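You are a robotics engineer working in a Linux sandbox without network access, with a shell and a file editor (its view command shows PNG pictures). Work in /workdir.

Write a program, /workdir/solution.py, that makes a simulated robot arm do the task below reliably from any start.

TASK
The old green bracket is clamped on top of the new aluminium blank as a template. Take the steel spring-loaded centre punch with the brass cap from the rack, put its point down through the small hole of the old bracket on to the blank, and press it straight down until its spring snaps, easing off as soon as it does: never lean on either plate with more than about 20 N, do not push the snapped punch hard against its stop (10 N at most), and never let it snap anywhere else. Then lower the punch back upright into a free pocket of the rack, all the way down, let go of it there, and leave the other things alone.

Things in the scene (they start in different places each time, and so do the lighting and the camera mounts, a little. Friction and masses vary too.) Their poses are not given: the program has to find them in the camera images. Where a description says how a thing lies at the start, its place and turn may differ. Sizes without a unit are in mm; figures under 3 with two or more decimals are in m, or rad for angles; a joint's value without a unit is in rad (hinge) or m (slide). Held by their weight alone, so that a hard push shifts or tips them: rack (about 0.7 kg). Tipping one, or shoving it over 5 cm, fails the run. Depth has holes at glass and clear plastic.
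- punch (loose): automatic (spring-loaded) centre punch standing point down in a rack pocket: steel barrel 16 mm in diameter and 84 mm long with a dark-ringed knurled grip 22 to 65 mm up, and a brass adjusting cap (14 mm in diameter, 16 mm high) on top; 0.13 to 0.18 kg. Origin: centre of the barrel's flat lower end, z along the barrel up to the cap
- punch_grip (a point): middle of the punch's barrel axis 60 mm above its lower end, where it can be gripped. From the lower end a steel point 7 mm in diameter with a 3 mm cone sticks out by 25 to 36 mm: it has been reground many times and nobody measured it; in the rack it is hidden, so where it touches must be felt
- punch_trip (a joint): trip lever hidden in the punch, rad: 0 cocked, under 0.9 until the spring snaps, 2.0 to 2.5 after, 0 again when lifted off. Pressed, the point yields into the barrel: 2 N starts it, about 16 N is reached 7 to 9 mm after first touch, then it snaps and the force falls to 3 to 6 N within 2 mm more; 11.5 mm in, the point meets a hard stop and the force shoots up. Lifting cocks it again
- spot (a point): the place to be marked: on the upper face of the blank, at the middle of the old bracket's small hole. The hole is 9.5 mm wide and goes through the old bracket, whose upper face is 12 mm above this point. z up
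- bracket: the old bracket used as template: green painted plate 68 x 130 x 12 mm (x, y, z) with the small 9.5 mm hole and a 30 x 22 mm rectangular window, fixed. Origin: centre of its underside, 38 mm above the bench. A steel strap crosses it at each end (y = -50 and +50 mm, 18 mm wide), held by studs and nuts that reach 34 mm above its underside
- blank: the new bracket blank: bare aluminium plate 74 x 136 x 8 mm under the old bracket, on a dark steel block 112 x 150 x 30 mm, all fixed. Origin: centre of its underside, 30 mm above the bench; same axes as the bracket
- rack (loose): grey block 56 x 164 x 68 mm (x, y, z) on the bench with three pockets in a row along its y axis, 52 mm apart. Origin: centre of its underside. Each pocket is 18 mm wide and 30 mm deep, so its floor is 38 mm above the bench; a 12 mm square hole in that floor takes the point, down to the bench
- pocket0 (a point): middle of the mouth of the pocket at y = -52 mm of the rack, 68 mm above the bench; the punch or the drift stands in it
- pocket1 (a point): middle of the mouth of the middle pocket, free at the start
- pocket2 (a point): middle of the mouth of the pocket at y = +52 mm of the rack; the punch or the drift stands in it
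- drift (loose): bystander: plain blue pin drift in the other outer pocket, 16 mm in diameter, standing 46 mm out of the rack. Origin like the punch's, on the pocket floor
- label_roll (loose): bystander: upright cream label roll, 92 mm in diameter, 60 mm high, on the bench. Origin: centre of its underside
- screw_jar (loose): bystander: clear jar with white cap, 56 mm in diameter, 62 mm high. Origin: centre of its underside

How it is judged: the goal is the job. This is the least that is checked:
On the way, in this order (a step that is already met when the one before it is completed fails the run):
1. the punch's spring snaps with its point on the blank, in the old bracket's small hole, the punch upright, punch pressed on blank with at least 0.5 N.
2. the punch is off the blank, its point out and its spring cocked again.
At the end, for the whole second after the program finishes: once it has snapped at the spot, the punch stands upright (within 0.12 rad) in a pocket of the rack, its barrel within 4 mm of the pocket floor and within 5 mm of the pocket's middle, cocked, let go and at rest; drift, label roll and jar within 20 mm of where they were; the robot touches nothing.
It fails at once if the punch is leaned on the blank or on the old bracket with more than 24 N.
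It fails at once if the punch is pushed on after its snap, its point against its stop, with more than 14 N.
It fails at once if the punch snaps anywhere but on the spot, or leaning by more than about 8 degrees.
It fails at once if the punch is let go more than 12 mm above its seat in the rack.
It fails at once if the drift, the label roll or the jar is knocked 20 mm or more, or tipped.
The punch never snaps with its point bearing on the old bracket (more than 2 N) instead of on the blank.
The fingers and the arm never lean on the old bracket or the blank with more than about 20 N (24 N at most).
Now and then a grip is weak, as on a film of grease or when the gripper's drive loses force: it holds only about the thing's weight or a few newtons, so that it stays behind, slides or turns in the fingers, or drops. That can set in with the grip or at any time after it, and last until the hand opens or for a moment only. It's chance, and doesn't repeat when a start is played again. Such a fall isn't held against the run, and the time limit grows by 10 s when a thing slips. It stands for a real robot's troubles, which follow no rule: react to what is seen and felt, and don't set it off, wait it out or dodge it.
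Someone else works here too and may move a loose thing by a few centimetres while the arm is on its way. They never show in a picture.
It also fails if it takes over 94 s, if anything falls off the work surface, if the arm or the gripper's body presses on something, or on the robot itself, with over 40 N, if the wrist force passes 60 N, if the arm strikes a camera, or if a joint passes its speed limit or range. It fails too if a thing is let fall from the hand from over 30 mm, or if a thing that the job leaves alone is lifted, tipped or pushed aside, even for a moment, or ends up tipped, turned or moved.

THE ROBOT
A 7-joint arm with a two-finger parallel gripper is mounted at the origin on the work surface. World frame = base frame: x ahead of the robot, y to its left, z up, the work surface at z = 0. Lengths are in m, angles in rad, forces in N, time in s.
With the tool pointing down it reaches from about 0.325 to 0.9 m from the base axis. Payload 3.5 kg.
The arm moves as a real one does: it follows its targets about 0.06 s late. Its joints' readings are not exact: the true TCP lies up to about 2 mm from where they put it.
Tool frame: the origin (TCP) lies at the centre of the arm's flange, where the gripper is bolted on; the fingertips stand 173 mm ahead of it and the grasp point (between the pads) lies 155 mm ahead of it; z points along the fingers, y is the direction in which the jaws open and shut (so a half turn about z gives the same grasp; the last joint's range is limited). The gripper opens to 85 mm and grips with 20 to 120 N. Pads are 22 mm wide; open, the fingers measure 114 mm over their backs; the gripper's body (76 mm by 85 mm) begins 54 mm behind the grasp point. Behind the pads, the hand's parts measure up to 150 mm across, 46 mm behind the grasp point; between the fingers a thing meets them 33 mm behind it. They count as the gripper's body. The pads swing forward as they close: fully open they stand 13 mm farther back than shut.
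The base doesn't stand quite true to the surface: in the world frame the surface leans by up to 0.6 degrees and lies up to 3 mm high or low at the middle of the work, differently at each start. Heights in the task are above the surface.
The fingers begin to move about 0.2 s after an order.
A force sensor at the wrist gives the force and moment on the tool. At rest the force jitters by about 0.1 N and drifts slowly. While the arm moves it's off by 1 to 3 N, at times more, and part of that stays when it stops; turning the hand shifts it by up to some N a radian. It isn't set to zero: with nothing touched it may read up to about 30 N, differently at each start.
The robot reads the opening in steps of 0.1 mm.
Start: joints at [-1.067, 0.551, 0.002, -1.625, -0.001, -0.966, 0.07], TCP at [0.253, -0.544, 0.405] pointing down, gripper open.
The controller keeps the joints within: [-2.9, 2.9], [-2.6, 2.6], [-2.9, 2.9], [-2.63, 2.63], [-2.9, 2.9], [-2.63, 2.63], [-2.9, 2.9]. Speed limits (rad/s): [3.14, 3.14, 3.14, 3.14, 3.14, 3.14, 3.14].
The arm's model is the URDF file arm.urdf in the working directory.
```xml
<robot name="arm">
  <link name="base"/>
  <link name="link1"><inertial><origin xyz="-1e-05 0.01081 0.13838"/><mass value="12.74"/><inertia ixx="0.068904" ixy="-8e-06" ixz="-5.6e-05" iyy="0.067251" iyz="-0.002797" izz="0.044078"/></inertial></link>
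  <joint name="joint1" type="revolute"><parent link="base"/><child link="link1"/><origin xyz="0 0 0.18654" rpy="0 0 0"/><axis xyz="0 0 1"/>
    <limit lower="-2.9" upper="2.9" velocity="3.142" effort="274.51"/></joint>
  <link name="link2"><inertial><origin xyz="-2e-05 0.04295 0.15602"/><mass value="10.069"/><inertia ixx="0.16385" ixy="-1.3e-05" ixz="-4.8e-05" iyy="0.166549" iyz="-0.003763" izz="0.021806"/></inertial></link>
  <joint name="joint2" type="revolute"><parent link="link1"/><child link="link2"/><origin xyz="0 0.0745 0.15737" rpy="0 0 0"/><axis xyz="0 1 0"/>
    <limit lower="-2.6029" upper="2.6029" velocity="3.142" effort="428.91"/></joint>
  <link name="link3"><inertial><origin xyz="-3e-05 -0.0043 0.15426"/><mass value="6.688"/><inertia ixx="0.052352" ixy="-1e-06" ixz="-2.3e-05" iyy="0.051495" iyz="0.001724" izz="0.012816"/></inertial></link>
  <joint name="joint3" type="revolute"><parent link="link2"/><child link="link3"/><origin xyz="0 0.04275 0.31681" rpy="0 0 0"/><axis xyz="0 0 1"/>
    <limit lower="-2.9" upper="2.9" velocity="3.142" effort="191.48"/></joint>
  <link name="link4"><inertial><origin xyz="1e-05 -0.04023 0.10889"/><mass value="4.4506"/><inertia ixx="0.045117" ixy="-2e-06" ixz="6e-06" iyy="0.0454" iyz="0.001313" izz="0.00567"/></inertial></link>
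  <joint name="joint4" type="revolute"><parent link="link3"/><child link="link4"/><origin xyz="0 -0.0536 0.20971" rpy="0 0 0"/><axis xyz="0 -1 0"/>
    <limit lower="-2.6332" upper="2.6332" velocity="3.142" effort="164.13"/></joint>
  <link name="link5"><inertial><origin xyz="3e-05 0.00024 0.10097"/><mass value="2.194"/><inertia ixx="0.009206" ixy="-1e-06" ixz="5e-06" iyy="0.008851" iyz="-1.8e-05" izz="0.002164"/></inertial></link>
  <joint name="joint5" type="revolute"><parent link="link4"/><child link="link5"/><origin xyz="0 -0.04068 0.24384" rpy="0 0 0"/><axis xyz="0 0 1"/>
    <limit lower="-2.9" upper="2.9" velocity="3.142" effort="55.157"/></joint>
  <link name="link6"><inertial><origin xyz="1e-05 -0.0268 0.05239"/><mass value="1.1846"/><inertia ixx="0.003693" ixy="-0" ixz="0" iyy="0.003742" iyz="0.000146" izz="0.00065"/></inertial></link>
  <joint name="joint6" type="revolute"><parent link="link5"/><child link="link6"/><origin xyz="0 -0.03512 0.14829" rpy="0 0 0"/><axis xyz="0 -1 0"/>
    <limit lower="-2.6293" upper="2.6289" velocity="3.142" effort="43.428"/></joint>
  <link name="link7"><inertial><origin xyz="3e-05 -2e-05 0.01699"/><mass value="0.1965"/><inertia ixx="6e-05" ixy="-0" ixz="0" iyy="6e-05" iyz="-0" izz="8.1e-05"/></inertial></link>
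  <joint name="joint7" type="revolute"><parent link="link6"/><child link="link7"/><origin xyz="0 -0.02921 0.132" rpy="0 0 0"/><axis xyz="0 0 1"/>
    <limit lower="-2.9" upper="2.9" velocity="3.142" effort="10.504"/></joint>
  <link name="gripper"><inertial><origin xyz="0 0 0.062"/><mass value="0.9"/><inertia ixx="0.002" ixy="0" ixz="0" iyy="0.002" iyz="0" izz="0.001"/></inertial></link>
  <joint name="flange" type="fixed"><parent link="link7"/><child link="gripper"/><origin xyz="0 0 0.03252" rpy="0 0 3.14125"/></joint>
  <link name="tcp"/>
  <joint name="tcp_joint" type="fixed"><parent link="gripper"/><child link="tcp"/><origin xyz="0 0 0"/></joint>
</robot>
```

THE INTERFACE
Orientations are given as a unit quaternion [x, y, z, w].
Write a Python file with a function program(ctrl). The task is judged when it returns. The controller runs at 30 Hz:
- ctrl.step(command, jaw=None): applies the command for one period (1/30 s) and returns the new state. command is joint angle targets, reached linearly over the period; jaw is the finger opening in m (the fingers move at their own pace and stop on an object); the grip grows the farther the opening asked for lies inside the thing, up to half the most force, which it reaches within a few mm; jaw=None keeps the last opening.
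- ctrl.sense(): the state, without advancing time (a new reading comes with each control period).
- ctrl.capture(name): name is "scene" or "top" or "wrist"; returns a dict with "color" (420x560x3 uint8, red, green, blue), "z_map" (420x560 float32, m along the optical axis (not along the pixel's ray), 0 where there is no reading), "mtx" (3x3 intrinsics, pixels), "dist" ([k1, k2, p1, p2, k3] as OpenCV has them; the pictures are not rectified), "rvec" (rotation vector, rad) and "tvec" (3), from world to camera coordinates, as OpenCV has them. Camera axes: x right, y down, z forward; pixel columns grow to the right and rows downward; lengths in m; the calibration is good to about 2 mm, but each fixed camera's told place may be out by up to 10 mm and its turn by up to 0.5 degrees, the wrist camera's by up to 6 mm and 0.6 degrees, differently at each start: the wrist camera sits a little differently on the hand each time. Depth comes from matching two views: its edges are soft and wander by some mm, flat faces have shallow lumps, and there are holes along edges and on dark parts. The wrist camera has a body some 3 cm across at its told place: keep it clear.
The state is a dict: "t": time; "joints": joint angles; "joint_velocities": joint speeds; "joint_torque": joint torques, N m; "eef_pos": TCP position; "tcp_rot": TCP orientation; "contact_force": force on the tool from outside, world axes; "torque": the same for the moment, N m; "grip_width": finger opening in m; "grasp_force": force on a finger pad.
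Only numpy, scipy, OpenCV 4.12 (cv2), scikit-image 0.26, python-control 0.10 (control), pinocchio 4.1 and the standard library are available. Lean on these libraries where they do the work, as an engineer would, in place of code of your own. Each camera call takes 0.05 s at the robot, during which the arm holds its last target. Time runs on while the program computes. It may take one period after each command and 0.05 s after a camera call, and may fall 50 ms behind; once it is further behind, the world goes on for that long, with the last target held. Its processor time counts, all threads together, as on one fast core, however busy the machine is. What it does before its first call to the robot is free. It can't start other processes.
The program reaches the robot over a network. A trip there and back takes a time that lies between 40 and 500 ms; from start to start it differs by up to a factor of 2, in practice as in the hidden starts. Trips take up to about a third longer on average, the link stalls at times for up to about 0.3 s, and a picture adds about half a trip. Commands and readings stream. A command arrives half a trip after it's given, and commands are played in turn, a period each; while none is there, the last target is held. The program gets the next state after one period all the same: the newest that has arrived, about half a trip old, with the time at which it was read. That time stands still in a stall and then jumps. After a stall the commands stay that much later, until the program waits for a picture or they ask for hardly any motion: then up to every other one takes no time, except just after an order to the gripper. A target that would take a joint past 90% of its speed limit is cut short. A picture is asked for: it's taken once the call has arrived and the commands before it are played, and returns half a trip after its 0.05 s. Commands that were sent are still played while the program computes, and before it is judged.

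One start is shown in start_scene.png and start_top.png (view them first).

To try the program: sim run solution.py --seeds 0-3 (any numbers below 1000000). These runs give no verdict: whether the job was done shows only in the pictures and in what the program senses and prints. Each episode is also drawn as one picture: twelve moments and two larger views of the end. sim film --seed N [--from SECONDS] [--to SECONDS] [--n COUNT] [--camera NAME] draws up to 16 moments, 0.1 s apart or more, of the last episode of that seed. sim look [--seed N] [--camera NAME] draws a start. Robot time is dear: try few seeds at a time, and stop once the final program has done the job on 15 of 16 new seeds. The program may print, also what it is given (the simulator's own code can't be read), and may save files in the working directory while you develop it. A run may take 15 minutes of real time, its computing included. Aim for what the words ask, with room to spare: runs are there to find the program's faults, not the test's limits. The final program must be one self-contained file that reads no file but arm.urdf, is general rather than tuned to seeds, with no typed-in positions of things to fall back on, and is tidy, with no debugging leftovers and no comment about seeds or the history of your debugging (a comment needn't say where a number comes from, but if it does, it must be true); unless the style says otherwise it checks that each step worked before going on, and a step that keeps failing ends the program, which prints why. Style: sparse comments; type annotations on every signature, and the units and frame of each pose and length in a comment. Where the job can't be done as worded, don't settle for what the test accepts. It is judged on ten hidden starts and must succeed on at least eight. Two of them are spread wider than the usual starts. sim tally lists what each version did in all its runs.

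View /workdir/start_scene.png

View /workdir/start_top.png

```bash
cd /workdir; ls -la; sim --help; sim run --help; sim look --help; sim film --help; nproc; python -V; cat arm.urdf | head -5
```

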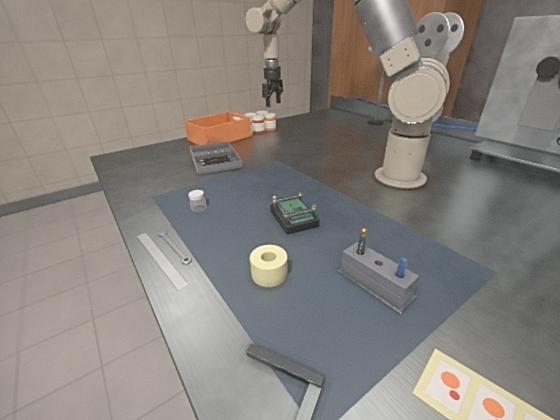

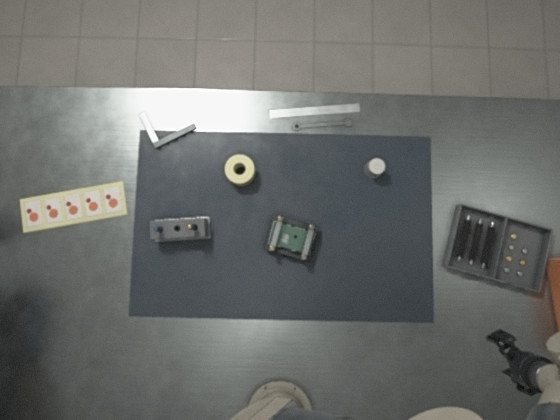

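```text
total 604
drwxr-xr-x  3 agent agent   4096 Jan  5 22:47 .
drwxr-xr-x 23 root  root    4096 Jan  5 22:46 ..
-rw-r--r--  1 agent agent   3485 Jan  1  1970 arm.urdf
drwxr-xr-x  2 agent agent   4096 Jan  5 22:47 pics
-rw-r--r--  1 agent agent 316257 Jan  1  1970 start_scene.png
-rw-r--r--  1 agent agent 280850 Jan  1  1970 start_top.png
usage: sim [-h] {run,look,film,tally} ...

positional arguments:
  {run,look,film,tally}

options:
  -h, --help            show this help message and exit
usage: sim run [-h] [--seeds SEEDS] [--film] program

positional arguments:
  program

options:
  -h, --help     show this help message and exit
  --seeds SEEDS
  --film
usage: sim look [-h] [--seed SEED] [--camera CAMERA]

options:
  -h, --help       show this help message and exit
  --seed SEED
  --camera CAMERA
usage: sim film [-h] [--seed SEED] [--from START] [--to STOP] [--n N]
                [--camera CAMERA]

options:
  -h, --help       show this help message and exit
  --seed SEED
  --from START
  --to STOP
  --n N
  --camera CAMERA
4
Python 3.13.15
<robot name="arm">
  <link name="base"/>
  <link name="link1"><inertial><origin xyz="-1e-05 0.01081 0.13838"/><mass value="12.74"/><inertia ixx="0.068904" ixy="-8e-06" ixz="-5.6e-05" iyy="0.067251" iyz="-0.002797" izz="0.044078"/></inertial></link>
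  <joint name="joint1" type="revolute"><parent link="base"/><child link="link1"/><origin xyz="0 0 0.18654" rpy="0 0 0"/><axis xyz="0 0 1"/>
    <limit lower="-2.9" upper="2.9" velocity="3.142" effort="274.51"/></joint>
```

```bash
cd /workdir; ls -la . pics; sim tally; for s in 1 2 3; do sim look --seed $s --camera top; done; sim look --seed 1 --camera wrist; ls pics
```

```text
.:
total 604
drwxr-xr-x  3 agent agent   4096 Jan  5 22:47 .
drwxr-xr-x 23 root  root    4096 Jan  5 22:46 ..
-rw-r--r--  1 agent agent   3485 Jan  1  1970 arm.urdf
drwxr-xr-x  2 agent agent   4096 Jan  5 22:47 pics
-rw-r--r--  1 agent agent 316257 Jan  1  1970 start_scene.png
-rw-r--r--  1 agent agent 280850 Jan  1  1970 start_top.png

pics:
total 8
drwxr-xr-x 2 agent agent 4096 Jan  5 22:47 .
drwxr-xr-x 3 agent agent 4096 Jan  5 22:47 ..
no runs yet
picture: /workdir/pics/look_1.png
picture: /workdir/pics/look_2.png
picture: /workdir/pics/look_3.png
picture: /workdir/pics/look_4.png
look_1.png
look_2.png
look_3.png
look_4.png
```

```bash
cd /workdir; python -c "
import cv2,numpy as np
a=[cv2.imread(f'pics/look_{i}.png') for i in (1,2,3,4)]
print([x.shape for x in a])
cv2.imwrite('/tmp/a.png',np.vstack([np.hstack(a[:2]),np.hstack(a[2:])]))"
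```

View /tmp/a.png

```text
[(420, 560, 3), (420, 560, 3), (420, 560, 3), (420, 560, 3)]
```

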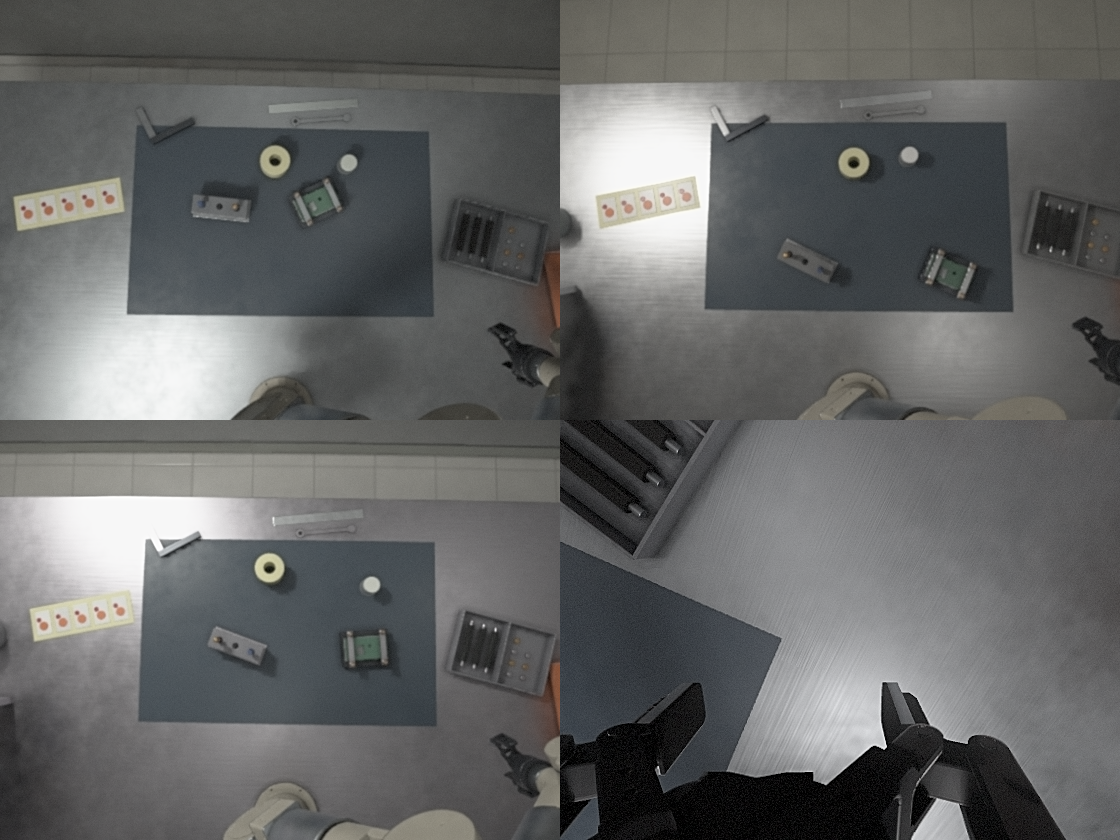

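```bash
cd /workdir; mkdir -p dev; cat > dev/e0.py <<'E'
import numpy as np, pickle, cv2, time, os
from scipy.spatial.transform import Rotation as R
def program(ctrl):
    np.set_printoptions(precision=4,suppress=True)
    s=ctrl.sense(); print(s)
    d={}
    for n in ("scene","top","wrist"):
        c=ctrl.capture(n); d[n]=c
        Rc=cv2.Rodrigues(np.array(c['rvec']))[0]; p=-Rc.T@np.array(c['tvec'])
        print(n,c.keys(),c['mtx'],c['dist'],p,Rc.T,ctrl.sense()['t'])
    Rt=R.from_quat(s['tcp_rot']).as_matrix()
    print(Rt); print(Rt.T@(p-s['eef_pos']),Rt.T@Rc.T)
    q=np.array(s['joints'])
    for i in range(45):
        s=ctrl.step(q,0.0); print(s['t'],s['grip_width'],s['grasp_force'],s['contact_force'],s['torque'])
    d['w2']=ctrl.capture('wrist')
    pickle.dump(d,open('dev/e0.pkl','wb'))
E
sim run dev/e0.py --seeds 0
```

```text
seed 0: ran (3.52 s)
  peaks (forces smoothed over 0.04 s; joint_speed as a share of its limit): {'wrist_N': 1.0, 'joint_speed': 0.02}
  printed:
    {'t': 0.0, 'joints': array([-1.0671,  0.5514,  0.0033, -1.63  ,  0.0001, -0.9656,  0.0703]), 'joint_velocities': array([-0.0034, -0.0003, -0.0021, -0.0005,  0.0001,  0.0022,  0.0002]), 'joint_torque': array([ -0.5485, -69.3145,  -5.7174,  17.145 ,  -1.2231,  -0.0626,
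             0.0194]), 'eef_pos': array([ 0.2531, -0.5417,  0.4027]), 'tcp_rot': array([ 0.8434, -0.5372, -0.002 , -0.0021]), 'contact_force': array([  7.7873,  15.088 , -25.2801]), 'torque': array([ 0.4704, -0.0255,  0.1271]), 'grasp_force': 0.0, 'grip_width': 0.085422}
    scene dict_keys(['color', 'z_map', 'mtx', 'dist', 'rvec', 'tvec']) [[287.9308   0.     276.3023]
     [  0.     287.9308 211.7579]
     [  0.       0.       1.    ]] [-0.0008  0.      0.      0.      0.    ] [1.0575 0.594  0.5288] [[-0.7953  0.3114 -0.5201]
     [ 0.6061  0.4283 -0.6703]
     [ 0.014  -0.8483 -0.5293]] 0.1333
    top dict_keys(['color', 'z_map', 'mtx', 'dist', 'rvec', 'tvec']) [[383.8845   0.     278.3642]
     [  0.     383.8845 200.3535]
     [  0.       0.       1.    ]] [-0.0266  0.      0.      0.      0.    ] [0.5136 0.0232 1.2383] [[ 0.0082 -0.995   0.0997]
     [-0.9999 -0.0075  0.0071]
     [-0.0064 -0.0998 -0.995 ]] 0.2667
    wrist dict_keys(['color', 'z_map', 'mtx', 'dist', 'rvec', 'tvec']) [[298.7362   0.     279.818 ]
     [  0.     298.7362 209.7369]
     [  0.       0.       1.    ]] [-0.0381  0.      0.      0.      0.    ] [ 0.2641 -0.6126  0.372 ] [[-0.9062 -0.4071 -0.1145]
     [-0.4229  0.8716  0.2481]
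     [-0.0012  0.2732 -0.962 ]] 0.4833
    [[ 0.4227 -0.9063 -0.0011]
     [-0.9062 -0.4227  0.0057]
     [-0.0056 -0.0014 -1.    ]]
    [0.069  0.02   0.0303] [[ 0.0001 -0.9635 -0.2678]
     [ 1.      0.0001  0.0003]
     [-0.0002 -0.2678  0.9635]]
    0.525 0.085422 0.0 [  7.7418  14.9188 -25.479 ] [ 0.4676 -0.0273  0.1157]
    0.5417 0.085422 0.0 [  7.692   14.937  -25.3982] [ 0.4653 -0.0181  0.1208]
    0.575 0.085422 0.0 [  7.6993  15.0081 -25.4398] [ 0.4727 -0.022   0.132 ]
    0.625 0.085422 0.0 [  7.9562  14.156  -24.9457] [ 0.4025 -0.0551  0.1322]
    0.6583 0.085422 0.0 [  7.6236  15.2793 -24.848 ] [ 0.4729 -0.0432  0.1348]
    0.675 0.085422 0.0 [  6.4431  16.1846 -25.2155] [0.5251 0.0043 0.1147]
    0.7167 0.085422 0.0 [  7.319   15.456  -25.9271] [ 0.5029 -0.0216  0.1363]
    0.7167 0.085422 0.0 [  7.319   15.456  -25.9271] [ 0.5029 -0.0216  0.1363]
    0.7917 0.083076 0.0 [  7.3172  15.8091 -25.8241] [ 0.4996 -0.0062  0.1354]
    0.8083 0.080868 0.0 [  7.1809  15.4015 -25.381 ] [ 0.5062 -0.0051  0.129 ]
    0.8417 0.07658999999999999 0.0 [  7.9042  14.8561 -25.1377] [ 0.4526 -0.0446  0.1407]
    0.8833 0.070932 0.0 [  7.7475  15.172  -25.472 ] [ 0.4835 -0.0358  0.1366]
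    0.9167 0.06624 0.0 [  7.8265  15.1813 -25.7421] [ 0.4786 -0.0222  0.1316]
    0.9417 0.062652 0.0 [  7.6941  14.7124 -25.4988] [ 0.4725 -0.0373  0.1278]
    0.9833 0.05658 0.0 [  7.7455  15.0726 -25.3957] [ 0.4662 -0.0244  0.1357]
    1.0083 0.052854 0.0 [  8.1233  15.2874 -25.4325] [ 0.4934 -0.0392  0.1185]
    1.05 0.046506 0.0 [  7.995   15.1608 -25.4026] [ 0.484  -0.0447  0.1283]
    1.0667 0.043884 0.0 [  8.0081  15.424  -25.3763] [ 0.4753 -0.05    0.1335]
    1.125 0.034776 0.0 [  7.8617  15.2947 -25.3779] [ 0.4825 -0.0259  0.1344]
    1.1417 0.032153999999999995 0.0 [  7.9899  15.3118 -25.4148] [ 0.4843 -0.0298  0.1417]
    1.1833 0.025529999999999997 0.0 [  8.0831  15.091  -25.3876] [ 0.4654 -0.0389  0.1399]
    1.2167 0.020148 0.0 [  8.133   15.3071 -25.4994] [ 0.4833 -0.0302  0.1265]
    1.25 0.014903999999999999 0.0 [  7.9818  15.2357 -25.4966] [ 0.4878 -0.0378  0.134 ]
    1.2917 0.008418 0.0 [  7.8886  15.0699 -25.4026] [ 0.4845 -0.0325  0.1239]
    1.3167 0.004692 0.0 [  7.8061  15.1695 -25.465 ] [ 0.4753 -0.0483  0.1329]
    1.35 0.00069 0.0 [  7.9974  15.1428 -25.3704] [ 0.4781 -0.0269  0.1208]
    1.3833 0.0 0.0 [  7.9996  15.2726 -25.2599] [ 0.4849 -0.0396  0.1424]
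    1.4083 0.0 0.0 [  8.163   15.3445 -25.3301] [ 0.4696 -0.0337  0.1332]
    1.4583 0.0 0.0 [  7.9565  15.1753 -25.5347] [ 0.4734 -0.0364  0.1397]
    1.4833 0.0 0.0 [  7.9163  15.2281 -25.2421] [ 0.4819 -0.0385  0.1258]
    1.525 0.0 0.0 [  7.8669  15.2469 -25.2348] [ 0.4841 -0.0363  0.1425]
    1.55 0.0 0.0 [  8.0393  15.2153 -25.3588] [ 0.4772 -0.0298  0.1404]
    1.5833 0.0 0.0 [  8.0932  15.3365 -25.2878] [ 0.4776 -0.0331  0.1417]
    1.6167 0.0 0.0 [  7.9413  15.1971 -25.2916] [ 0.4799 -0.0341  0.1392]
    1.6417 0.0 0.0 [  8.101   15.1356 -25.1858] [ 0.4835 -0.0397  0.1329]
    1.6833 0.0 0.0 [  7.9572  15.3649 -25.3697] [ 0.4855 -0.0378  0.1438]
    1.7167 0.0 0.0 [  8.155   15.3977 -25.3135] [ 0.4741 -0.025   0.1224]
    1.75 0.0 0.0 [  8.2402  15.3065 -25.4724] [ 0.4783 -0.0254  0.1377]
    1.7917 0.0 0.0 [  7.9978  15.3724 -25.3902] [ 0.4899 -0.039   0.1394]
    1.8167 0.0 0.0 [  8.0755  15.2092 -25.4403] [ 0.4964 -0.0346  0.1382]
    1.8417 0.0 0.0 [  7.9903  15.2396 -25.3378] [ 0.4662 -0.0394  0.1234]
    1.8917 0.0 0.0 [  8.1963  15.2906 -25.3419] [ 0.4819 -0.0277  0.1291]
    1.9167 0.0 0.0 [  8.1422  15.1884 -25.3111] [ 0.4867 -0.0387  0.1368]
    1.95 0.0 0.0 [  8.2336  15.3031 -25.3014] [ 0.4769 -0.036   0.1183]
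    1.9833 0.0 0.0 [  8.1263  15.1568 -25.4385] [ 0.4792 -0.0328  0.1277]
seed 0 drawn, picture: /workdir/pics/film_1_0.png
1 run
```

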